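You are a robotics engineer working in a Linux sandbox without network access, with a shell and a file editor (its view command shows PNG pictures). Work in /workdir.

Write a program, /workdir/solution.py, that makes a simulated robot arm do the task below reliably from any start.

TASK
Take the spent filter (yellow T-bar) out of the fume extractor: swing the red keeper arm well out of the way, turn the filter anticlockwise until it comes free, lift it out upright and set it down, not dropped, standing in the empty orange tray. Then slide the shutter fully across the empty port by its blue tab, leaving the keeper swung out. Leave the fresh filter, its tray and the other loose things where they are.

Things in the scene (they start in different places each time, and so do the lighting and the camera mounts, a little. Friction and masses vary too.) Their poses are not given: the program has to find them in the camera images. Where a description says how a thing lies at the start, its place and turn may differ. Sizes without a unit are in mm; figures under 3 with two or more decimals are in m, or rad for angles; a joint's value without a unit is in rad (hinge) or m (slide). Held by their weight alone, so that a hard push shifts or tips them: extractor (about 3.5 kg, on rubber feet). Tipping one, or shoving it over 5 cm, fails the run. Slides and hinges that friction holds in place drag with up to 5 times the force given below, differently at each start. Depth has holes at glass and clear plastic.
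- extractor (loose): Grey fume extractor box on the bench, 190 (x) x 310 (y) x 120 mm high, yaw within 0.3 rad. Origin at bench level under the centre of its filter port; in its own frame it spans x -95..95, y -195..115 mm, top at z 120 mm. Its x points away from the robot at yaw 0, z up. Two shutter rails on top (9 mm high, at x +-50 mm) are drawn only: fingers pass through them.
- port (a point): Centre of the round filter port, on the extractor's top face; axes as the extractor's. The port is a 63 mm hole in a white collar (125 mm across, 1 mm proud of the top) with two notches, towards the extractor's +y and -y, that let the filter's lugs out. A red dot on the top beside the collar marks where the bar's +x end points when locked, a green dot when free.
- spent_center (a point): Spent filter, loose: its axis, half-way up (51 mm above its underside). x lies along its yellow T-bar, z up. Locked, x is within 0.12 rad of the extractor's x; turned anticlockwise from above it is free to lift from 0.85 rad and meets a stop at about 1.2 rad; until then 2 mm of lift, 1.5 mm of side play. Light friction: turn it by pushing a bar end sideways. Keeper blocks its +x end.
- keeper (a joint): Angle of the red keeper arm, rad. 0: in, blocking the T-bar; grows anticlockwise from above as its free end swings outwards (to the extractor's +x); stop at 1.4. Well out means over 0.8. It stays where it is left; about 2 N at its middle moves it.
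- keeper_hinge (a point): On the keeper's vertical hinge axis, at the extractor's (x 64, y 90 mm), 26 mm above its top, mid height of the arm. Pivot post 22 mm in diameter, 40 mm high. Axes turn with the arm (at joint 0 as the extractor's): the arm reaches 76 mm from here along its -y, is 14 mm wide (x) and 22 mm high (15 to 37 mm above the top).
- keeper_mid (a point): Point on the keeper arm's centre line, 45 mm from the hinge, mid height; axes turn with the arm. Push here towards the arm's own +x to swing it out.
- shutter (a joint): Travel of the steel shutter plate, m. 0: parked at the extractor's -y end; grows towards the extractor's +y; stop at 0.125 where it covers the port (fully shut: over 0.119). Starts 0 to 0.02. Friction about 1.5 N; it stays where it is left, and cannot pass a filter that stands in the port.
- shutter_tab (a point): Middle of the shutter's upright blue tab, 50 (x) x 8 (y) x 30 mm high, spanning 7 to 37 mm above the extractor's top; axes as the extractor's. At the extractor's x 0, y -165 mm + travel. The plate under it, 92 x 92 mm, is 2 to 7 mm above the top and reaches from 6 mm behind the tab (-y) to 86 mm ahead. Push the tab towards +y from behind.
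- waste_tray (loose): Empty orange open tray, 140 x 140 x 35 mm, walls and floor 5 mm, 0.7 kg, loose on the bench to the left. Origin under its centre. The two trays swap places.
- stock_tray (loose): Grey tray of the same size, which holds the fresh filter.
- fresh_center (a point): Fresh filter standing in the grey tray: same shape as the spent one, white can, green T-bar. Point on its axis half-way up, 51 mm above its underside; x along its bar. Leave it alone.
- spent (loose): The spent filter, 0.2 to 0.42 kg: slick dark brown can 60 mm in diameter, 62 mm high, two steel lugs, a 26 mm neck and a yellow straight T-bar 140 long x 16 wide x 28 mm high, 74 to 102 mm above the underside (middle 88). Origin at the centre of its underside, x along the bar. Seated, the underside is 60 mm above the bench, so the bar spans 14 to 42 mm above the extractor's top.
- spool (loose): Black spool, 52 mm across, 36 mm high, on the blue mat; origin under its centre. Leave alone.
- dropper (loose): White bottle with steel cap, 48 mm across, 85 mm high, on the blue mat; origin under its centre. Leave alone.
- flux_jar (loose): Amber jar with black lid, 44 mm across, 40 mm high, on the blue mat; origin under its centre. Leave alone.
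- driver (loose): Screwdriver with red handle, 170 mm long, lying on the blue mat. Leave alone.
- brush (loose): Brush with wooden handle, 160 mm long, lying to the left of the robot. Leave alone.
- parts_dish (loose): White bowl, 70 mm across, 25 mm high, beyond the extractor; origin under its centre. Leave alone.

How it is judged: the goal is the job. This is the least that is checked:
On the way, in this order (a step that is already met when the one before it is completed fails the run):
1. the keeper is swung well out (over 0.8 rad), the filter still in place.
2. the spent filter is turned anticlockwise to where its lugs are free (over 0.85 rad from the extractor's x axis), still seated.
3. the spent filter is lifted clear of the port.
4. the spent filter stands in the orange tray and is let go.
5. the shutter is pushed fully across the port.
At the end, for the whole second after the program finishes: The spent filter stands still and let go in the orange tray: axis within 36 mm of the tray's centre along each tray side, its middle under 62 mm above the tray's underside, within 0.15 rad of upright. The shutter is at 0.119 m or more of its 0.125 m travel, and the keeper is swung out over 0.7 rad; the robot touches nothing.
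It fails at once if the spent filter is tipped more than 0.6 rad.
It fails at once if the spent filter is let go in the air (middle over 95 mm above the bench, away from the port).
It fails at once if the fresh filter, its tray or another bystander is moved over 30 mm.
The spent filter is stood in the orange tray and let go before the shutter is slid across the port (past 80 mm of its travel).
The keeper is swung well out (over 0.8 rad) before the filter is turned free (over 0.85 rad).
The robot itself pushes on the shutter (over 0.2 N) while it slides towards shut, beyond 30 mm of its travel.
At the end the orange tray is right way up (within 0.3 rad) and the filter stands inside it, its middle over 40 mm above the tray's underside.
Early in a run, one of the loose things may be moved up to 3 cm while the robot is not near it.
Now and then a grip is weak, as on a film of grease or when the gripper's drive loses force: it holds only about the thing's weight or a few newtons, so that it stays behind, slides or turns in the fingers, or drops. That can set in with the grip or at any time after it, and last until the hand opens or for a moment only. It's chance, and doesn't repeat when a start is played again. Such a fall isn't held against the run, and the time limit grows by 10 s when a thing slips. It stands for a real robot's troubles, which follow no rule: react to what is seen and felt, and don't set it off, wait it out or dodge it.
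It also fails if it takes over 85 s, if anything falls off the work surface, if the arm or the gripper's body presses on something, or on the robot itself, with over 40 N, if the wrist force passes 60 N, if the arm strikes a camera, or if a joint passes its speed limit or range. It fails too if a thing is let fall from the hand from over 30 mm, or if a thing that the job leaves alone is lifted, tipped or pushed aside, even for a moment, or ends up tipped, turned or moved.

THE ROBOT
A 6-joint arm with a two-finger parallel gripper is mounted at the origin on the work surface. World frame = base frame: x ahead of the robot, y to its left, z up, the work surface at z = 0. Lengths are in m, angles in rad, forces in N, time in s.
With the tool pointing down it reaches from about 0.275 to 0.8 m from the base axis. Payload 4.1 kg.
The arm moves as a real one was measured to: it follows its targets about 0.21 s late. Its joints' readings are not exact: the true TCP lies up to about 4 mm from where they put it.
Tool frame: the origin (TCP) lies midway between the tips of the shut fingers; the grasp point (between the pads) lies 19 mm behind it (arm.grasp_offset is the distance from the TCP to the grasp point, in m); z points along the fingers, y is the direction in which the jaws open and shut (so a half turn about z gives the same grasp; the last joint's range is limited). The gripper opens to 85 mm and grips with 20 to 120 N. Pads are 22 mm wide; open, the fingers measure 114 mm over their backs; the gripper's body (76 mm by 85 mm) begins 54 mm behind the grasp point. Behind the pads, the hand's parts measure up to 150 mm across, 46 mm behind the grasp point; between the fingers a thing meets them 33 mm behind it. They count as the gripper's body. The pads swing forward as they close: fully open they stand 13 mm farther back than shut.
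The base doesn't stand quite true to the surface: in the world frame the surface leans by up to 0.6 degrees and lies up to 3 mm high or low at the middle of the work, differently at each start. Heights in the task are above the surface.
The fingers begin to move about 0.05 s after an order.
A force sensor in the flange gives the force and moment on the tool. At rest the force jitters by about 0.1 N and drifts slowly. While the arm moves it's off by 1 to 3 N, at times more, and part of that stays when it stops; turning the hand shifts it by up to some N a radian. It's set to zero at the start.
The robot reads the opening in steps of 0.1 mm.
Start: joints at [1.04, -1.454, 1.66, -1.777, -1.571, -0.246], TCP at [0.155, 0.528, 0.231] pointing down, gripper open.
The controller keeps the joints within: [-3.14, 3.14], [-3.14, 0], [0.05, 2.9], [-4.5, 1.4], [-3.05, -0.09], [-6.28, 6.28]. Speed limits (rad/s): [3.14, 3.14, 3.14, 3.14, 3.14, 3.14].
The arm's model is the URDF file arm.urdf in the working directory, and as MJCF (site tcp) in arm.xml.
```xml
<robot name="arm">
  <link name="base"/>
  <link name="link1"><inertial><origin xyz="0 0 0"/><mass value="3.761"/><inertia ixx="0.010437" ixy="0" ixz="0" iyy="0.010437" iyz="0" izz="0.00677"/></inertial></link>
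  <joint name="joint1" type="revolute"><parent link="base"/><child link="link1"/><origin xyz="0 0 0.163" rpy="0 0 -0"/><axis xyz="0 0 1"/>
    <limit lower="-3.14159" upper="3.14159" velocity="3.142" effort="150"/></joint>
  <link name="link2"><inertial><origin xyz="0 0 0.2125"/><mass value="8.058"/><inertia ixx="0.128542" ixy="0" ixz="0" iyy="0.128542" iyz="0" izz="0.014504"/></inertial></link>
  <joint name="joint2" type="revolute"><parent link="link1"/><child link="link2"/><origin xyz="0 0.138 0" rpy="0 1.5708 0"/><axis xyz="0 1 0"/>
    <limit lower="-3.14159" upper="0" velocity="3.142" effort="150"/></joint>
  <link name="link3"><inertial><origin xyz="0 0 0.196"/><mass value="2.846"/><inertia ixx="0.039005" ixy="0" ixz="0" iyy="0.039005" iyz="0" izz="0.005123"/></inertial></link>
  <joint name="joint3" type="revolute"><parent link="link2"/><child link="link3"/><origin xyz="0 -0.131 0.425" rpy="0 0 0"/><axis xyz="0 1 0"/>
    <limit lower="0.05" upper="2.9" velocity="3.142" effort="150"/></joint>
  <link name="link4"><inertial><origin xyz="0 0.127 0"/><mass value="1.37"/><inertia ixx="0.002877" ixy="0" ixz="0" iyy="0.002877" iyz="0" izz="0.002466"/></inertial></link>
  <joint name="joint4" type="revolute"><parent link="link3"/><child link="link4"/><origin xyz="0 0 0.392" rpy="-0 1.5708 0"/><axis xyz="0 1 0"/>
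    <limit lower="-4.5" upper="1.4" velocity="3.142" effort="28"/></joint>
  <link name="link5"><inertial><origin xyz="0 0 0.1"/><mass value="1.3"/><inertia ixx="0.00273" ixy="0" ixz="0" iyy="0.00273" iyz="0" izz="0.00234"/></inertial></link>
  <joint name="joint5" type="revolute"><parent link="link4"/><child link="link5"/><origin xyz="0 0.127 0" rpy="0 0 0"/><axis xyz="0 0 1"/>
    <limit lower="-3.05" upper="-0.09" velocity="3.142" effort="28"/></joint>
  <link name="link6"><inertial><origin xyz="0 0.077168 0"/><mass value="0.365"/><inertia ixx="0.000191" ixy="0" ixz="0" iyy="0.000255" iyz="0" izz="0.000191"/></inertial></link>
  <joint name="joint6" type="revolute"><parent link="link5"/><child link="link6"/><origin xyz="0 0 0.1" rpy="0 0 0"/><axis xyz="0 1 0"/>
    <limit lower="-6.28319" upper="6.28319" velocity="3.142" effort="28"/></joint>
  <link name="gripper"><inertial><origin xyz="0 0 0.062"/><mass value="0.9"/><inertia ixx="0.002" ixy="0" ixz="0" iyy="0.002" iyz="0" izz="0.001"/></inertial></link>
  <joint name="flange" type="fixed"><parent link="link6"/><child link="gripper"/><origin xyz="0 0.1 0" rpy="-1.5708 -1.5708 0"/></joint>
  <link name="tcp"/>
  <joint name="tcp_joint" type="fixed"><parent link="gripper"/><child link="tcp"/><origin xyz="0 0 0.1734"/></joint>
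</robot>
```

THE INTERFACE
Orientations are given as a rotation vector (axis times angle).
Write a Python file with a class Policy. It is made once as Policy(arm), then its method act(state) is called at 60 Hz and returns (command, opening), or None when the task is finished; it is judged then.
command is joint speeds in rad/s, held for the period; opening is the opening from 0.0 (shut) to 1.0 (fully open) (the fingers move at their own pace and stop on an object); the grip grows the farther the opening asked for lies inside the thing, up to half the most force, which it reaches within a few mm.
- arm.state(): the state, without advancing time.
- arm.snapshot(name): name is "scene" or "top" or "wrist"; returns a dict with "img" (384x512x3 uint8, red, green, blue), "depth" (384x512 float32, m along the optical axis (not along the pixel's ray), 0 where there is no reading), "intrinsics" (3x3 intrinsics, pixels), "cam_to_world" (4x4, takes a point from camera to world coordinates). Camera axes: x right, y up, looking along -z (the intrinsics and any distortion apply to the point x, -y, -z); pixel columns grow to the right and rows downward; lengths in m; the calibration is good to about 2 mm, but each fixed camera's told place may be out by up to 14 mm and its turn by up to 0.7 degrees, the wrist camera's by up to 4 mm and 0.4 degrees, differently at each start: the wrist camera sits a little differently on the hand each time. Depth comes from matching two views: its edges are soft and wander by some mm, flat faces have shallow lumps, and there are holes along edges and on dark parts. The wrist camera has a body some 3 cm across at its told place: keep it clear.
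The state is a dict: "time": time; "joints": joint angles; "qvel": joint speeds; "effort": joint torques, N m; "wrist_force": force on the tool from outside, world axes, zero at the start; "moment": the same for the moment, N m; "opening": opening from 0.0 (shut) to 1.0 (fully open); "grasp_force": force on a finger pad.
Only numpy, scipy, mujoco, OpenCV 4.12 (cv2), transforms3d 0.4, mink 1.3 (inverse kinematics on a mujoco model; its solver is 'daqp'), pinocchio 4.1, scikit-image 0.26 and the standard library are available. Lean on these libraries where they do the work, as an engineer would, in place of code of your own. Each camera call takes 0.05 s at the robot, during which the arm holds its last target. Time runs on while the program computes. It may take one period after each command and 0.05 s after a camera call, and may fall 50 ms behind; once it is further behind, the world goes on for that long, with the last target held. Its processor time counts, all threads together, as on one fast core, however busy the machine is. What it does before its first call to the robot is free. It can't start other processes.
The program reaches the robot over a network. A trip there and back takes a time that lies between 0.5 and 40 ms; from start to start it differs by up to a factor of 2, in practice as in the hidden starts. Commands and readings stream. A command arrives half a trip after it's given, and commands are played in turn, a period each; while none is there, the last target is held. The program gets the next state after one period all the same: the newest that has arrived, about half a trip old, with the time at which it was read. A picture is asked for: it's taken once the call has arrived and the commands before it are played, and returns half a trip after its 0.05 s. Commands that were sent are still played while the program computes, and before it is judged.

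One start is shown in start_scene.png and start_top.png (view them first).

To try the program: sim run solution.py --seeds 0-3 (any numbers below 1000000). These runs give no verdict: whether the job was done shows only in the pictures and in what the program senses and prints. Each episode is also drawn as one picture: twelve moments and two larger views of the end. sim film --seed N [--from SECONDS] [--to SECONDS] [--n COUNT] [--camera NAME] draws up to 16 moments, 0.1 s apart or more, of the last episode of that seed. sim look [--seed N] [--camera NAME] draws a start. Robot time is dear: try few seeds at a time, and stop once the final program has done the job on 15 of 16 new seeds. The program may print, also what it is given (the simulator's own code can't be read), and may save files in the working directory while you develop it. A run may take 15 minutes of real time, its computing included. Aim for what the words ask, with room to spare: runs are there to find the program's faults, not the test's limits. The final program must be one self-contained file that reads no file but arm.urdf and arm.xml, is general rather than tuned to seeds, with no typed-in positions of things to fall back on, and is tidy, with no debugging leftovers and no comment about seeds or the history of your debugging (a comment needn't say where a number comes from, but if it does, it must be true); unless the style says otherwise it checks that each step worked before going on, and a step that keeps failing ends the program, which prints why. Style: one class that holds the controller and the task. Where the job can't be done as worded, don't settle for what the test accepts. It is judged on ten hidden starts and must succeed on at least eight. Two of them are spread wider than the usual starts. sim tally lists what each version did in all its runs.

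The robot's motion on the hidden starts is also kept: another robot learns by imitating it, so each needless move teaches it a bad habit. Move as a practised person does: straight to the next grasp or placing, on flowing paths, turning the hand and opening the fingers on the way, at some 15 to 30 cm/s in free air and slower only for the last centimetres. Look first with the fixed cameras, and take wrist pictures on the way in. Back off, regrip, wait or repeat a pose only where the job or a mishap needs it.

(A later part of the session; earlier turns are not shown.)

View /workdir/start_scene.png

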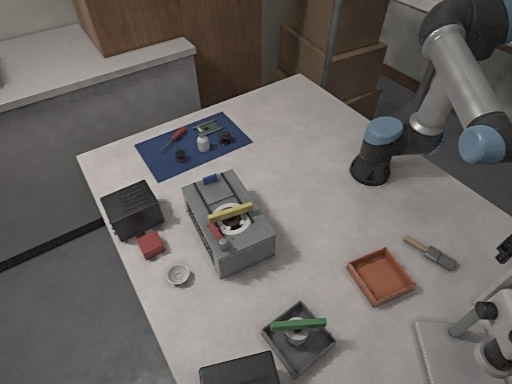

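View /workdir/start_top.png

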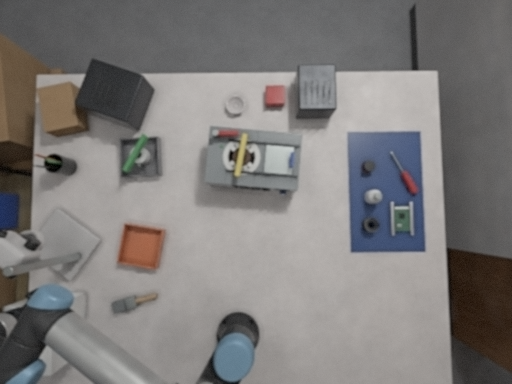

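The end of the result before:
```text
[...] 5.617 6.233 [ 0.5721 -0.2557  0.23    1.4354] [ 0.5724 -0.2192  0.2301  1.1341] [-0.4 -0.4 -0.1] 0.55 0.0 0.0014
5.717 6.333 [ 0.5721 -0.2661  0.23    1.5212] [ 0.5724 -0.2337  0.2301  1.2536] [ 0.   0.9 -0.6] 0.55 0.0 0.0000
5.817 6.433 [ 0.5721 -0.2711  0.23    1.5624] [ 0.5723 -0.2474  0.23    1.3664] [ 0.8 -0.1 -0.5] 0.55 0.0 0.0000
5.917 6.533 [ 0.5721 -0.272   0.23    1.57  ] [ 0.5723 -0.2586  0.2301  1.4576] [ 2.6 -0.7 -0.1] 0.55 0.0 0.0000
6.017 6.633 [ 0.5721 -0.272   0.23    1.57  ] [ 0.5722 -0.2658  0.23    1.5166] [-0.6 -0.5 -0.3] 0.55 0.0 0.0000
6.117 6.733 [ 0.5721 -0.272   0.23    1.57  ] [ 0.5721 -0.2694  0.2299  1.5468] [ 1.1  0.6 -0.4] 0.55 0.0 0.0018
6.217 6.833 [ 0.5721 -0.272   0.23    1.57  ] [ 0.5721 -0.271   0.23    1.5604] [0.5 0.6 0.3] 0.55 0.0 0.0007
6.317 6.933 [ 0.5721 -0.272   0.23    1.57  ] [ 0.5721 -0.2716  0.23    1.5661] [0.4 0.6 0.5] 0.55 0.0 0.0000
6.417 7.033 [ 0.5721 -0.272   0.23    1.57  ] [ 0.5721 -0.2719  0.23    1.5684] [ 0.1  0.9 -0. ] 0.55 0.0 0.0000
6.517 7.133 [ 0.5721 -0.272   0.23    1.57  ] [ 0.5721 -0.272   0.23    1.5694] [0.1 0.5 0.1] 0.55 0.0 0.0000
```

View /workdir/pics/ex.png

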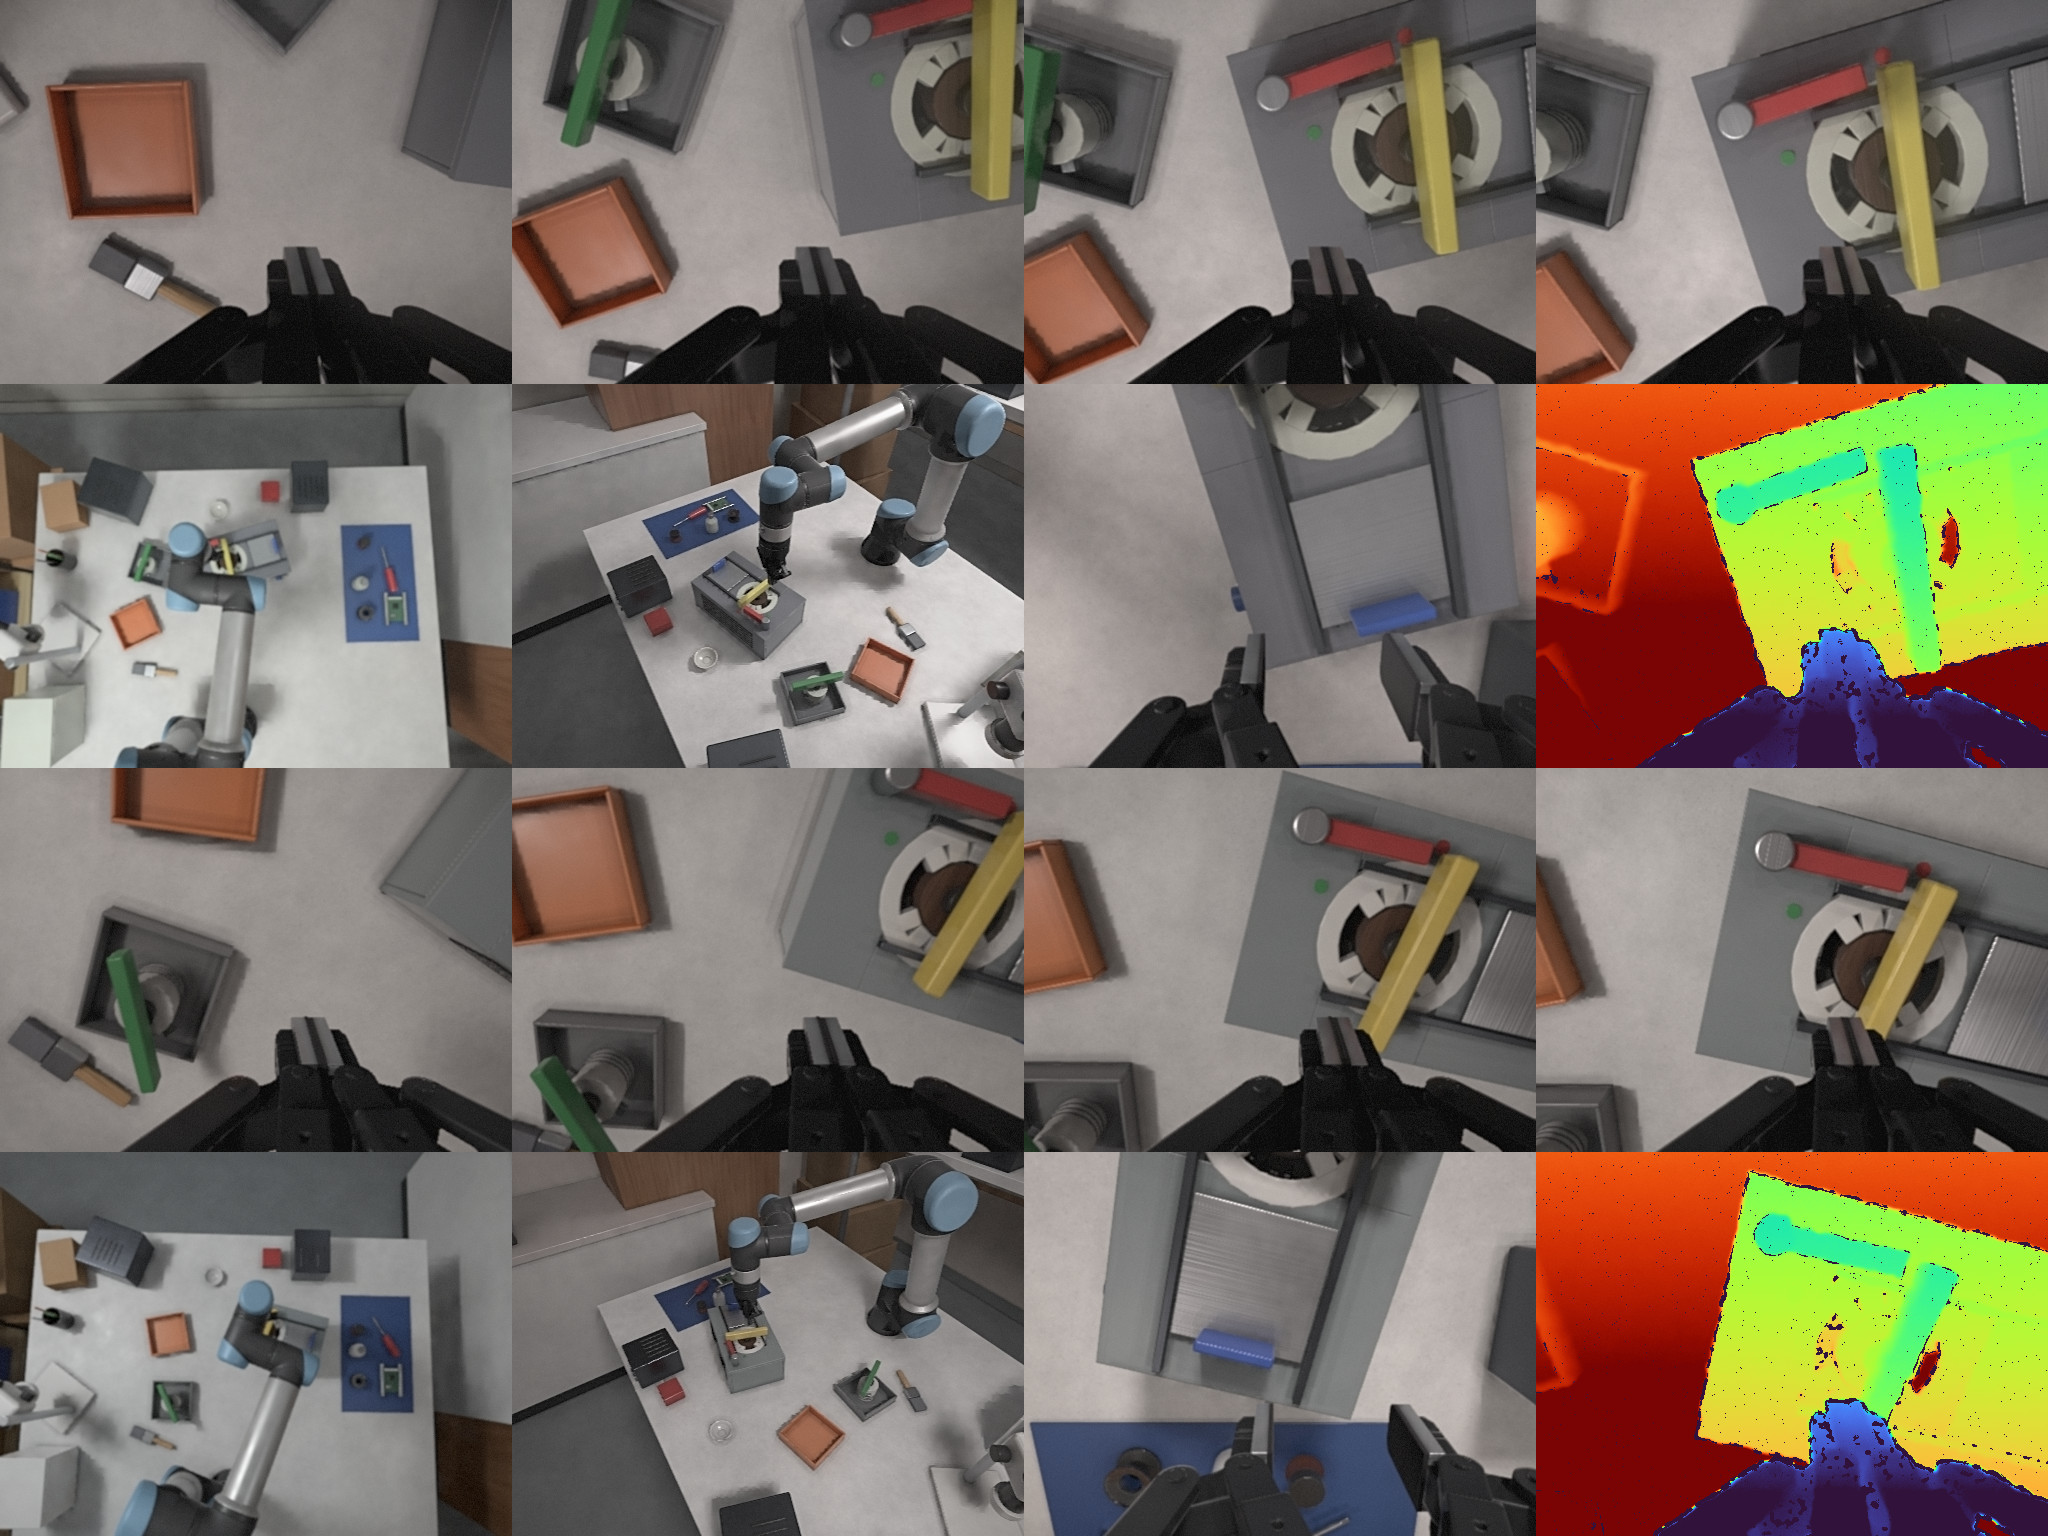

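```bash
cd /workdir; cat > solution.py <<'E'
"""Take the spent filter out of the fume extractor, stand it in the orange tray, shut the port.

The hand always points down, so a pose is (x, y, z, yaw), with yaw the direction of the tool's
x axis: the side that the wrist camera is on. The job is a generator that yields once a control
period. It queues straight moves that overlap in time, which rounds them into one flowing path.
Parts are found by colour and located by fitting a box of their size to their outline.
"""
from collections import deque
from itertools import product

import cv2
import mink
import mujoco
import numpy as np
from scipy.ndimage import map_coordinates
from scipy.optimize import least_squares

DT = 1 / 60
TRIES = 3                   # of a step, before the program gives up
GRASP_TRIES = 5

# Motion
FAST, NEAR, PUSH, SLOW, CREEP = 0.28, 0.15, 0.09, 0.04, 0.01    # m/s
ACCELERATION = 0.8          # m/s^2, mean over a ramp
TURN_RADIUS = 0.2           # a turn of the hand is timed like an arc of this radius
BUMP = 22.0                 # N: an unexpected force that stops a move

# Hand
STROKE = 0.085
AJAR = 0.55                 # opening with which the fingers straddle the bar
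FINGER_BACK = 0.0145        # from the middle of the shut fingers to a finger's back

# Extractor, in its own frame; heights are above its top
BOX_HEIGHT = 0.120
HINGE = np.array([0.064, 0.090])
KEEPER_MIDDLE = 0.0435      # from the hinge to the middle of the red part of the arm
KEEPER_OUT = 0.9
FREE_ANGLE = 1.03           # midway between where the lugs come free and their stop
TAB_PARKED, SHUTTER_TRAVEL, SHUTTER_SHUT = -0.165, 0.125, 0.121
PUSH_HEIGHT = 0.018         # of the fingertips, when they push the keeper or the tab
CLEAR_HEIGHT = 0.068        # of the fingertips, when they pass over bar, keeper and tab

# Filter and tray
FILTER_HEIGHT = 0.102
BAR_SEATED = 0.042          # the bar's top above the extractor's top
GRIP_DEPTH = 0.023          # of the fingertips below the bar's top: just above the neck
TRAY_FLOOR = 0.005

# Parts: hue range (OpenCV's 0..180, may wrap), least saturation, length, width, height
BAR = ((19, 36), 95, 0.140, 0.016, 0.028)
KEEPER = ((170, 187), 105, 0.065, 0.014, 0.022)
TAB = ((104, 126), 90, 0.050, 0.008, 0.030)
TRAY = ((4, 17), 110, 0.140, 0.140, 0.035)


def rotation(yaw):
    c, s = np.cos(yaw), np.sin(yaw)
    return np.array([[c, -s], [s, c]])


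def nearest_turn(angle, reference, period=np.pi):
    """The angle, shifted by whole periods to lie nearest to the reference."""
    return angle - period * round((angle - reference) / period)


def progress(t, span, ramp):
    """Share of a move done at time t: steady speed between two cosine ramps."""
    def travelled(u):
        u = max(u, 0.0)
        return u - ramp / 2 if u > ramp else u / 2 - ramp / (2 * np.pi) * np.sin(np.pi * u / ramp)
    return (travelled(t) - travelled(t - span)) / span


def project(points, intrinsics, camera):
    """Pixels of points that are given in the same frame as the camera's pose."""
    local = (points - camera[:3, 3]) @ camera[:3, :3] * [1, -1, -1]
    return local[..., :2] / local[..., 2:] * intrinsics.diagonal()[:2] + intrinsics[:2, 2]


def camera_shift(picture, mount):
    """How far the wrist camera sits from its told mount, from the outline of the open pads."""
    edges = []
    for side in (1, -1):
        front = np.array([0.010, side * STROKE / 2, -0.013])
        back, up = front - [0.020, 0, 0], np.array([0, 0, -0.025])
        rubber, steel = front + [0, side * 0.002, 0], front + [0, side * 0.0075, 0]
        pad = (back + up, back), (back, front), (front, steel), (rubber, rubber + up)
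        edges += [edge[::side] for edge in pad]     # directed so that the dark side is the same
    starts, ends = np.array(edges).transpose(1, 0, 2)
    samples = starts + np.linspace(0.12, 0.88, 6)[:, None, None] * (ends - starts)
    grey = np.sqrt(cv2.cvtColor(picture["img"], cv2.COLOR_RGB2GRAY).astype(np.float32))
    slopes = np.gradient(cv2.GaussianBlur(grey, (0, 0), 1.4))
    grid = np.mgrid[-6:7, -6:7, -6:7].reshape(3, -1).T
    best = np.zeros(3)
    for steps in (grid * 0.001, grid[abs(grid).max(1) < 4] * 0.00025):
        shifts = best + steps
        pixels = project(samples - shifts[:, None, None], picture["intrinsics"], mount)
        along = pixels[:, -1] - pixels[:, 0]
        along /= np.linalg.norm(along, axis=-1, keepdims=True)
        dv, du = (map_coordinates(s, [pixels[..., 1], pixels[..., 0]], order=1).mean(1)
                  for s in slopes)
        best = shifts[(du * along[..., 1] - dv * along[..., 0]).sum(1).argmax()]
    return best


def make_view(picture, camera):
    """A picture with each pixel's colour and world point (NaN where there is no depth)."""
    intrinsics, depth = picture["intrinsics"], picture["depth"]
    u = ((np.arange(depth.shape[1]) - intrinsics[0, 2]) / intrinsics[0, 0]).astype(np.float32)
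    v = ((np.arange(depth.shape[0]) - intrinsics[1, 2]) / intrinsics[1, 1]).astype(np.float32)
    depth = np.where(depth > 0, depth, np.float32(np.nan))
    x, y, z = (depth * (row[0] * u - (row[1] * v + row[2])[:, None]) + row[3]
               for row in camera[:3].astype(np.float32))
    hsv = cv2.cvtColor(cv2.blur(picture["img"], (3, 3)), cv2.COLOR_RGB2HSV)
    return {"hsv": hsv, "x": x, "y": y, "z": z, "intrinsics": intrinsics, "camera": camera}


def segment(view, part, low, high, near, radius):
    """Mask and points of the part's colour, between two heights and near a place; or None."""
    (first, last), saturation = part[:2]
    mask = cv2.inRange(view["hsv"], (first, saturation, 35), (last, 255, 255))
    if last > 180:
        mask |= cv2.inRange(view["hsv"], (0, saturation, 35), (last - 180, 255, 255))
    mask[(view["z"] < low) | (view["z"] > high)] = 0
    count, labels, stats, _ = cv2.connectedComponentsWithStats(mask)
    areas = stats[:, cv2.CC_STAT_AREA]
    kept = []
    for label in sorted(np.flatnonzero(areas[1:] > 40) + 1, key=lambda i: -areas[i])[:6]:
        rows, columns = np.nonzero(labels == label)
        points = np.stack([view[axis][rows, columns] for axis in "xyz"], 1)
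        points = points[np.isfinite(points[:, 2])].astype(float)
        if len(points) < 20:
            continue
        middle = points[:, :2].mean(0)
        if np.linalg.norm(middle - near[:2]) < radius:
            if not kept:    # the largest piece decides which others belong to it
                near, radius = middle, 0.8 * part[2]
            kept.append((label, points))
    if not kept:
        return None
    chosen = np.zeros(count, np.uint8)
    chosen[[label for label, _ in kept]] = 1
    return chosen[labels], np.vstack([points for _, points in kept])


def fit_box(view, part, mask, points, top):
    """Pose (x, y, top, yaw) of the upright box whose outline fits the mask's, or None."""
    length, width, height = part[2:]
    hidden = (view["z"] > top + 0.015).astype(np.uint8)
    hidden[[0, -1]] = hidden[:, [0, -1]] = 1
    hidden = cv2.dilate(hidden, np.ones((15, 15), np.uint8))
    contours, _ = cv2.findContours(mask, cv2.RETR_EXTERNAL, cv2.CHAIN_APPROX_NONE)
    outline = np.vstack(contours)[:, 0]
    outline = outline[hidden[outline[:, 1], outline[:, 0]] == 0]
    if len(outline) < 30:
        return None
    outline = outline[::1 + len(outline) // 300]
    half = np.array([length, width]) / 2
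    corners = np.array(list(product((-1, 1), (-1, 1), (0, 1)))) * [*half, -height] + [0, 0, top]

    def distances(pose):
        """Of the outline's pixels from the edge of the box's image; negative inside it."""
        placed = np.c_[corners[:, :2] @ rotation(pose[2]).T + pose[:2], corners[:, 2]]
        pixels = project(placed, view["intrinsics"], view["camera"])
        hull = pixels[cv2.convexHull(pixels.astype(np.float32), returnPoints=False)[:, 0]]
        normals = (np.roll(hull, -1, 0) - hull)[:, ::-1] * [1, -1]
        normals /= np.linalg.norm(normals, axis=1, keepdims=True)
        return (outline @ normals.T - (hull * normals).sum(1)).max(1) + 0.5

    # Part of the box may be hidden, so start from each corner of the part that is seen.
    seen = points[::1 + len(points) // 1500, :2]
    box = cv2.boxPoints(cv2.minAreaRect(seen.astype(np.float32)))
    side = max(box[1] - box[0], box[2] - box[1], key=np.linalg.norm)
    yaw = float(np.arctan2(side[1], side[0]))
    low, high = np.percentile(seen @ rotation(yaw), [0.5, 99.5], axis=0)
    starts = [np.r_[rotation(yaw) @ middle, yaw] for middle in product(*zip(low + half, high - half))]
    start = min(starts, key=lambda pose: np.minimum(abs(distances(pose)), 15).sum())
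    fit = least_squares(distances, start, loss="soft_l1", x_scale=[0.001, 0.001, 0.02],
                        ftol=1e-3, max_nfev=20)
    if np.mean(abs(fit.fun) < 3.5) < 0.6:
        return None
    return np.array([*fit.x[:2], top, fit.x[2]])


def locate(view, part, top, near, radius, slack=0.012):
    """Pose of a part whose top is at a known height, or None."""
    found = segment(view, part, top - part[4] - slack, top + 2 * slack, near, radius)
    return found and fit_box(view, part, *found, top)


def locate_bar(view, near, radius):
    """Pose of the yellow bar at whatever height it is, or None."""
    found = segment(view, BAR, 0.04, 0.28, near, radius)
    if found is None:
        return None
    heights = found[1][:, 2]
    return fit_box(view, BAR, *found, np.median(heights[heights > np.percentile(heights, 90) - 0.005]))


def level(view, centre, inner, outer, guess, band):
    """Height of the flat surface that lies near the guess, in a ring around a place."""
    x, y, z = (view[axis][::3, ::3] for axis in "xyz")
    distance = np.hypot(x - centre[0], y - centre[1])
    heights = z[(distance >= inner) & (distance < outer) & (abs(z - guess) < band)]
    return float(np.median(heights)) if len(heights) > 30 else guess


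class Policy:
    def __init__(self, arm):
        self.arm = arm
        model = mujoco.MjModel.from_xml_path("arm.xml")
        self.commanded, self.measured = mink.Configuration(model), mink.Configuration(model)
        self.tool_task = mink.FrameTask("tcp", "site", position_cost=1.0, orientation_cost=0.3)
        speeds = {model.joint(i).name: 2.5 for i in range(model.njnt)}
        self.limits = [mink.ConfigurationLimit(model), mink.VelocityLimit(model, speeds)]
        self.forces = deque(maxlen=30)
        self.goal = np.zeros(4)         # where the queued moves end
        self.sense(arm.state())
        self.commanded.update(self.state["joints"])
        self.goal = self.pose.copy()
        self.target = self.pose.copy()  # where they have got to
        self.moves = []
        self.clock = 0.0
        self.opening = 1.0
        self.holding = False
        self.mount = np.eye(4)          # corrects the wrist camera's told pose
        self.port = None                # pose of the extractor, at the middle of its port
        self.tray = None                # pose of the orange tray, at its rim
        self.bar = None                 # pose of the filter's bar, at its top
        self.keeper = None              # angle of the keeper
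        self.job = self.run()

    # ---- Controller

    def act(self, state):
        self.sense(state)
        try:
            next(self.job)
        except StopIteration:
            return None
        except RuntimeError as failure:
            print("Giving up:", failure)
            return None
        self.clock += DT
        self.moves = [move for move in self.moves if self.clock < sum(move[:3])]
        self.target = self.goal - sum(step * (1 - progress(self.clock - start, span, ramp))
                                      for start, span, ramp, step in self.moves)
        turn = mink.SO3.from_rpy_radians(np.pi, 0, self.target[3])
        self.tool_task.set_target(mink.SE3.from_rotation_and_translation(turn, self.target[:3]))
        speeds = mink.solve_ik(self.commanded, [self.tool_task], DT, "daqp", 1e-6, limits=self.limits)
        self.commanded.integrate_inplace(speeds, DT)
        return speeds, self.opening

    def sense(self, state):
        self.state = state
        self.measured.update(state["joints"])
        self.tool = self.measured.get_transform_frame_to_world("tcp", "site").as_matrix()
        yaw = nearest_turn(np.arctan2(self.tool[1, 0], self.tool[0, 0]), self.goal[3], 2 * np.pi)
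        self.pose = np.r_[self.tool[:3, 3], yaw]
        self.forces.append(state["wrist_force"])

    def force(self, periods=3):
        return np.mean(list(self.forces)[-periods:], axis=0)

    def queue(self, goal, speed):
        """Add a straight move to those under way; returns the time at which it begins to brake."""
        step = goal - self.goal
        length = max(np.linalg.norm(step[:3]), abs(step[3]) * TURN_RADIUS)
        ramp = max(0.15, min(speed / ACCELERATION, np.sqrt(length / ACCELERATION)))
        span = max(length / speed, ramp)
        self.moves.append((self.clock, span, ramp, step))
        self.goal = np.array(goal, float)
        return self.clock + span

    def halt(self, retreat):
        """Drop the queued moves; with retreat, also take back what the arm has yet to follow."""
        self.moves, self.goal = [], self.target.copy()
        if retreat:
            self.moves.append((self.clock, 0.04, 0.04, self.pose - self.goal))
            self.goal = self.pose.copy()

    def until(self, done, timeout=6.0):
        """Let time pass until done(). False if a bump or the loss of the filter comes first."""
        deadline = self.clock + timeout
        while not done() and self.clock < deadline:
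            yield
            if np.linalg.norm(self.force()) > BUMP:
                print(f"Stopped by a force of {np.linalg.norm(self.force()):.0f} N.")
                self.halt(retreat=True)
                return False
            if self.holding and not self.bar_in_hand():
                print("The filter has slipped out of the fingers.")
                self.halt(retreat=False)
                return False
        return True

    def go(self, goal, speed=FAST):
        """Move until it is time to brake, so that the next move blends in."""
        braking = self.queue(goal, speed)
        return (yield from self.until(lambda: self.clock >= braking))

    def within(self, distance):
        """Let the arm, which lags behind its target, come this near to the goal."""
        return (yield from self.until(lambda: np.linalg.norm((self.goal - self.pose)[:3]) < distance))

    def pause(self, seconds):
        for _ in range(round(seconds / DT)):
            yield

    def back_off(self, height):
        """After a mishap: let the force ease, then rise straight to a height."""
        yield from self.pause(0.3)
        self.queue(np.r_[self.goal[:2], max(height, self.goal[2]), self.goal[3]], NEAR)
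        while self.moves:
            yield
        yield from self.pause(0.25)

    def touch(self, direction, reach, unloaded, threshold):
        """Creep on until the force against the motion has grown by the threshold."""
        def pressing():
            return (unloaded - self.force()) @ direction > threshold

        if not pressing():
            self.queue(self.goal + np.r_[direction * reach, 0], CREEP)
            yield from self.until(lambda: pressing() or np.linalg.norm((self.goal - self.pose)[:3]) < 0.0005)
        touched = pressing()
        self.halt(retreat=True)
        return touched

    def bar_in_hand(self):
        return self.state["opening"] * STROKE > 0.6 * BAR[3]

    # ---- Looking

    def look(self, name="wrist"):
        picture = self.arm.snapshot(name)
        return make_view(picture, picture["cam_to_world"] @ (self.mount if name == "wrist" else np.eye(4)))

    def survey(self):
        """Find filter and tray roughly with the fixed cameras, and calibrate the wrist camera."""
        ahead = np.array([0.5, 0.0])    # middle of the arm's reach
        for name in ("top", "scene") * TRIES:
            view = self.look(name)
            bench = level(view, ahead, 0, 0.4, 0.0, 0.05)
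            if self.bar is None:
                self.bar = locate(view, BAR, bench + BOX_HEIGHT + BAR_SEATED, ahead, 0.45, 0.03)
            if self.tray is None:
                self.tray = locate(view, TRAY, bench + TRAY[4], ahead, 0.6, 0.02)
            if self.bar is not None and self.tray is not None:
                break
        else:
            raise RuntimeError("the fixed cameras don't show the spent filter and the orange tray")
        self.port = np.r_[self.bar[:2], BOX_HEIGHT, nearest_turn(self.bar[3], 0)]
        picture = self.arm.snapshot("wrist")
        told = np.linalg.inv(self.tool) @ picture["cam_to_world"]
        self.mount[:3, 3] = camera_shift(picture, told) @ told[:3, :3]

    def on_box(self, x, y, z, yaw=0.0):
        """World pose of a pose in the extractor's frame."""
        return self.port + np.r_[rotation(self.port[3]) @ [x, y], z, yaw]

    def in_box(self, pose):
        """A world pose in the extractor's frame."""
        offset = pose - self.port
        return np.r_[offset[:2] @ rotation(self.port[3]), offset[2:]]

    def see_keeper(self, view):
        """The keeper's hinge and world angle, or None."""
        arm = locate(view, KEEPER, self.port[2] + 0.037, self.on_box(*HINGE, 0), 0.12)
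        if arm is None:
            return None
        angle = nearest_turn(arm[3] + np.pi / 2, self.port[3] + 0.7)
        return arm[:2] + rotation(angle) @ [0, KEEPER_MIDDLE], angle

    def see_extractor(self):
        """Locate the extractor by its seated filter and its keeper's hinge."""
        view = self.look()
        self.port[2] = level(view, self.port, 0.04, 0.11, self.port[2], 0.015)
        bar = locate(view, BAR, self.port[2] + BAR_SEATED, self.port, 0.15)
        if bar is None:
            return False
        self.bar, self.port[:2] = bar, bar[:2]
        keeper = self.see_keeper(view)
        if keeper is None:
            return False
        hinge = keeper[0] - bar[:2]
        if abs(np.linalg.norm(hinge) - np.linalg.norm(HINGE)) > 0.008:
            return False
        self.port[3] = np.arctan2(hinge[1], hinge[0]) - np.arctan2(HINGE[1], HINGE[0])
        self.keeper = keeper[1] - self.port[3]
        return True

    def see_shutter(self, view):
        """The shutter's travel, or None."""
        tab = locate(view, TAB, self.port[2] + 0.037, self.on_box(0, TAB_PARKED + SHUTTER_TRAVEL / 2, 0), 0.09)
        return None if tab is None else self.in_box(tab)[1] - TAB_PARKED

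    # ---- The job

    def run(self):
        self.survey()
        yield from self.approach()
        yield from self.swing_keeper()
        yield from self.move_filter()
        yield from self.shut_port()

    def approach(self):
        """Swing round to above the keeper, and look at the extractor on the way down."""
        self.opening = 0.0
        # Setting off round the base, and upwards, keeps the wrist camera clear of tall things.
        start = self.goal
        yield from self.go(np.r_[0.93 * rotation(-0.15) @ start[:2], start[2] + 0.03, start[3] - 0.15])
        yield from self.go(self.on_box(0.005, 0.05, 0.15))
        for _ in range(TRIES):
            yield from self.go(self.on_box(0.025, 0.04, CLEAR_HEIGHT), NEAR)
            yield from self.within(0.055)
            if self.see_extractor():
                return
            yield from self.go(self.on_box(0.02, 0.03, 0.18))
            yield from self.within(0.01)
            if self.see_extractor():
                yield from self.go(self.on_box(0.025, 0.04, CLEAR_HEIGHT))
                return
        raise RuntimeError("the wrist camera doesn't show the bar and the keeper")

    def swing_keeper(self):
        """Push the keeper out with the shut fingers, and check it on the way back to the bar."""
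        for _ in range(TRIES):
            self.opening = 0.0
            entry = HINGE + rotation(self.keeper) @ [-0.031, -0.054]
            entry[1] = max(entry[1], 0.036)     # clear of the bar
            pushed = ((yield from self.go(self.on_box(*entry, CLEAR_HEIGHT - 0.01), NEAR))
                      and (yield from self.go(self.on_box(*entry, PUSH_HEIGHT), NEAR))
                      and (yield from self.go(self.on_box(0.078, 0.037, PUSH_HEIGHT), PUSH))
                      and (yield from self.go(self.on_box(0.108, 0.052, PUSH_HEIGHT), PUSH))
                      and (yield from self.go(self.on_box(0.095, 0.036, CLEAR_HEIGHT), NEAR)))
            if not pushed:
                yield from self.back_off(self.port[2] + CLEAR_HEIGHT)
            self.queue(self.over_bar(CLEAR_HEIGHT - BAR_SEATED), NEAR)
            yield from self.until(lambda: self.pose[2] > self.port[2] + 0.04)
            self.opening = AJAR
            yield from self.within(0.04)
            view = self.look()
            bar, keeper = locate_bar(view, self.bar, 0.1), self.see_keeper(view)
            if bar is not None:
                self.bar = bar
            if keeper is not None:
                self.keeper = keeper[1] - self.port[3]
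                if self.keeper > KEEPER_OUT:
                    return
            print("The keeper is not seen well out.")
        raise RuntimeError("the keeper won't swing out")

    def over_bar(self, height):
        """The pose that has the jaws across the middle of the bar, the fingertips a height above it."""
        return np.r_[self.bar[:2], self.bar[2] + height, nearest_turn(self.bar[3], self.goal[3])]

    def move_filter(self):
        """Bring the filter to the tray; after a mishap, go on from wherever it has got to."""
        for _ in range(GRASP_TRIES):
            if (yield from self.grasp()) and (yield from self.lift()) and (yield from self.set_down()):
                if (yield from self.let_go()):
                    return
            yield from self.find_filter()
            if self.stands_in_tray():
                return
        raise RuntimeError("the filter could not be brought to the tray")

    def grasp(self):
        self.opening = AJAR
        if not ((yield from self.go(self.over_bar(0.015), NEAR))
                and (yield from self.go(self.over_bar(-GRIP_DEPTH), PUSH))
                and (yield from self.within(0.006))):
            return False
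        self.opening = 0.0
        closed = yield from self.until(lambda: self.state["grasp_force"] > 30, timeout=1.0)
        self.holding = closed and self.bar_in_hand()
        return self.holding

    def lift(self):
        """Turn the filter free if it is in the port, and lift it high enough to be carried."""
        seat = self.in_box(self.bar)
        if np.linalg.norm(seat[:2]) < 0.015 and seat[2] < BAR_SEATED + 0.01:
            self.queue(np.r_[self.goal[:3], nearest_turn(self.port[3] + FREE_ANGLE, self.goal[3])], FAST)
            if not ((yield from self.until(lambda: not self.moves))
                    and (yield from self.go(self.goal + [0, 0, 0.008, 0], SLOW))):
                return False
        # The underside has to pass over the keeper's post.
        height = self.port[2] + 0.055 + FILTER_HEIGHT - GRIP_DEPTH
        rise = max(height - self.goal[2], 0.03)
        self.queue(self.goal + [0, 0, rise, 0], NEAR)
        return (yield from self.until(lambda: self.goal[2] - self.target[2] < 0.03))

    def set_down(self):
        """Carry the filter to the tray, look at both on the way in, and lower it until it touches."""
        hang = FILTER_HEIGHT - GRIP_DEPTH
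        if not (yield from self.go(np.r_[self.tray[:2], self.goal[2:]])):
            return False
        self.queue(np.r_[self.tray[:2], self.port[2] + 0.012 + hang, self.goal[3]], NEAR)
        for distance in (0.07, 0.02, 0.002):
            if not (yield from self.within(distance)):
                return False
            view = self.look()
            tray = locate(view, TRAY, self.port[2] - BOX_HEIGHT + TRAY[4], self.tray, 0.12)
            if tray is not None:
                break
        else:
            print("The wrist camera doesn't show the tray: going by the fixed cameras.")
            tray = np.r_[self.tray[:2], self.port[2] - BOX_HEIGHT + TRAY[4], self.tray[3]]
        floor = level(view, tray, 0, 0.055, tray[2] - TRAY[4] + TRAY_FLOOR, 0.012)
        self.tray = np.r_[tray[:2], floor - TRAY_FLOOR + TRAY[4], tray[3]]
        standing = np.r_[tray[:2], floor + hang, self.goal[3]]
        if not ((yield from self.go(standing + [0, 0, 0.085, 0], NEAR + 0.05))
                and (yield from self.go(standing + [0, 0, 0.02, 0], NEAR + 0.05))
                and (yield from self.go(standing + [0, 0, 0.002, 0], SLOW))):
            return False
        yield from self.touch(np.array([0, 0, -1.0]), 0.012, self.force(20), 4.0)
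        return self.bar_in_hand()

    def let_go(self):
        """Open the fingers, and check the filter while rising."""
        self.holding, self.opening = False, AJAR
        self.bar = self.pose + [0, 0, GRIP_DEPTH, 0]
        yield from self.until(lambda: self.state["opening"] > 0.3, timeout=1.0)
        yield from self.go(np.r_[self.goal[:2], self.port[2] + CLEAR_HEIGHT + 0.01, self.goal[3]])
        yield from self.until(lambda: self.pose[2] > self.bar[2] + 0.015)
        bar = locate_bar(self.look(), self.bar, 0.1)
        if bar is None:
            return False
        self.bar = bar
        return self.stands_in_tray()

    def stands_in_tray(self):
        offset = (self.bar - self.tray)[:2] @ rotation(self.tray[3])
        height = self.bar[2] - (self.tray[2] - TRAY[4] + TRAY_FLOOR)
        return abs(offset).max() < 0.03 and abs(height - FILTER_HEIGHT) < 0.006

    def find_filter(self):
        """After a mishap: open the hand, find the filter and come to hover over its bar."""
        self.holding, self.opening = False, AJAR
        yield from self.back_off(self.port[2] + 0.12)
        for name in ("wrist", "scene", "top"):
            bar = locate_bar(self.look(name), self.pose, 0.4)
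            if bar is not None:
                break
        else:
            raise RuntimeError("the filter is not seen standing anywhere")
        self.bar = bar
        yield from self.go(self.over_bar(max(0.06, self.port[2] + CLEAR_HEIGHT - bar[2])))
        yield from self.within(0.01)
        bar = locate_bar(self.look(), bar, 0.1)
        if bar is None:
            raise RuntimeError("the filter doesn't stand upright")
        self.bar = bar

    def shut_port(self):
        """Push the shutter's tab to its stop with the back of a finger, and check it while rising."""
        self.opening = 0.0
        behind = TAB_PARKED - TAB[3] / 2 - FINGER_BACK      # the fingers touch the parked tab
        forward = np.r_[rotation(self.port[3])[:, 1], 0]
        travel = 0.0
        for _ in range(TRIES):
            yield from self.go(self.on_box(0, behind + travel - 0.01, CLEAR_HEIGHT))
            yield from self.within(0.07)
            travel = self.see_shutter(self.look()) or travel
            shut = behind + SHUTTER_TRAVEL
            if ((yield from self.go(self.on_box(0, behind + travel - 0.014, PUSH_HEIGHT), NEAR))
                    and (yield from self.until(lambda: self.target[2] < self.goal[2] + 0.005))
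                    and (yield from self.go(self.on_box(0, shut - 0.015, PUSH_HEIGHT), PUSH))
                    and (yield from self.go(self.on_box(0, shut - 0.003, PUSH_HEIGHT), SLOW))):
                yield from self.touch(forward, 0.012, self.force(20), 5.0)
                yield from self.go(self.goal - np.r_[0.008 * forward, 0], PUSH)
                yield from self.go(self.on_box(0, shut - 0.015, 0.10), NEAR)
                yield from self.within(0.01)
            else:
                yield from self.back_off(self.port[2] + 0.10)
            seen = self.see_shutter(self.look())
            if seen is not None and seen > SHUTTER_SHUT:
                print(f"Done: keeper at {self.keeper:.2f} rad, filter in the tray, shutter at {seen:.4f} m.")
                return
            print("The shutter is not seen fully shut.")
            travel = seen or travel
        raise RuntimeError("the shutter won't close")
E
cat > t1.py <<'E'
import numpy as np,pickle,glob,cv2,time
from solution import *
np.set_printoptions(precision=4,suppress=True,linewidth=200)
for f in sorted(glob.glob('data/cap_*')):
    d=pickle.load(open(f,'rb'))
    for n in('top','scene'):
        t=time.time();v=make_view(d[n],d[n]['cam_to_world']);a=np.array([.5,0]);b=level(v,a,0,.4,0,.05)
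        print(n,round(b,3),locate(v,BAR,b+.162,a,.45,.03),locate(v,TRAY,b+.035,a,.6,.02),round(time.time()-t,3))
class A:
    def state(s):return s.st
    def snapshot(s,n):return s.p[n]
for f in sorted(glob.glob('data/ex_*')):
    L,P=pickle.load(open(f,'rb'));a=A();a.st=P[0]['before'];p=Policy(a);a.p={'wrist':P[0],'top':P[1]};t=time.time();p.survey();print(p.port,p.tray,p.mount[:3,3],time.time()-t)
    for i in(3,4,5):
        a.p['wrist']=P[i];t=time.time();print(p.see_extractor(),p.port,p.bar,p.keeper,time.time()-t,locate_bar(p.look(),p.bar,.1))
    for i in(2,3,4):
        a.p['wrist']=P[i];print('tray',locate(p.look(),TRAY,p.port[2]-.085,p.tray,.12))
    a.p['wrist']=P[8];print(p.see_shutter(p.look()),p.in_box(locate(p.look(),TAB,p.port[2]+.037,p.on_box(0,-.16,0),.09)))
E
OMP_NUM_THREADS=1 python t1.py
```

```text
top 0.004 [ 0.5926 -0.1348  0.1657 -0.4289] None 0.158
scene -0.006 [ 0.5717 -0.1168  0.156  -0.721 ] [0.5278 0.2324 0.029  0.2816] 0.111
top -0.006 None [ 0.3308  0.3915  0.0293 -1.2088] 0.073
scene -0.013 [0.5767 0.0285 0.1487 0.2212] [0.3399 0.3645 0.0217 0.4137] 0.088
top 0.006 [ 0.4942 -0.0541  0.168  -0.1078] [0.3995 0.3666 0.041  1.0206] 0.092
scene -0.001 [ 0.5619 -0.0397  0.1605  0.1214] [0.4    0.3719 0.0335 0.8892] 0.065
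top 0.007 [ 0.5458 -0.0667  0.1689  0.0297] [0.6027 0.393  0.0419 1.3757] 0.063
scene 0.017 None None 0.05
top 0.003 [ 0.5228 -0.0835  0.1648 -0.3426] [ 0.6238  0.3292  0.0378 -1.571 ] 0.068
scene 0.005 [ 0.4946 -0.0535  0.167  -0.232 ] [0.6197 0.3236 0.04   0.1223] 0.06
top -0.01 [ 0.5643 -0.115   0.1517 -0.297 ] [0.5825 0.2337 0.0247 1.3351] 0.067
scene 0.008 [ 0.6353 -0.1197  0.1702 -0.3634] None 0.082
top 0.002 [ 0.4903  0.0748  0.1642 -0.2376] [0.4142 0.3906 0.0372 0.8433] 0.053
scene -0.003 [ 0.5435  0.0883  0.1594 -0.1556] [0.3944 0.3928 0.0324 0.7488] 0.073
top 0.002 None [0.5182 0.25   0.0368 1.1636] 0.066
scene 0.007 [ 0.5988 -0.05    0.169  -0.1573] None 0.114
[0.6088 0.0233 0.12   0.1685] [ 0.3309  0.3917  0.0292 -1.2113] [ 0.0027  0.0013 -0.0009] 0.15836501121520996
True [0.5755 0.013  0.1168 0.2506] [0.5755 0.013  0.1588 0.225 ] 0.06559648238226223 0.0874490737915039 [0.575  0.0122 0.1575 0.2276]
True [0.5719 0.0114 0.1167 0.2656] [0.5719 0.0114 0.1587 0.2263] 0.04385027300915534 0.07566165924072266 [0.572  0.0111 0.1576 0.225 ]
True [0.5713 0.0111 0.1169 0.2626] [0.5713 0.0111 0.1589 0.2322] 0.04994431611474115 0.07241654396057129 [0.5714 0.0108 0.1579 0.229 ]
tray [ 0.3377  0.3676  0.0319 -1.1252]
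tray [ 0.3599  0.3583  0.0319 -1.1134]
tray [0.3603 0.3604 0.0319 0.4263]
0.0005277154090954916 [ 0.0028 -0.1645  0.037   0.0014]
Traceback (most recent call last):
  File "/workdir/t1.py", line 13, in <module>
    L,P=pickle.load(open(f,'rb'));a=A();a.st=P[0]['before'];p=Policy(a);a.p={'wrist':P[0],'top':P[1]};t=time.time();p.survey();print(p.port,p.tray,p.mount[:3,3],time.time()-t)
                                                                                                                    ~~~~~~~~^^
  File "/workdir/solution.py", line 343, in survey
    view = self.look(name)
  File "/workdir/solution.py", line 336, in look
    picture = self.arm.snapshot(name)
  File "/workdir/t1.py", line 11, in snapshot
    def snapshot(s,n):return s.p[n]
                             ~~~^^^
KeyError: 'scene'
```

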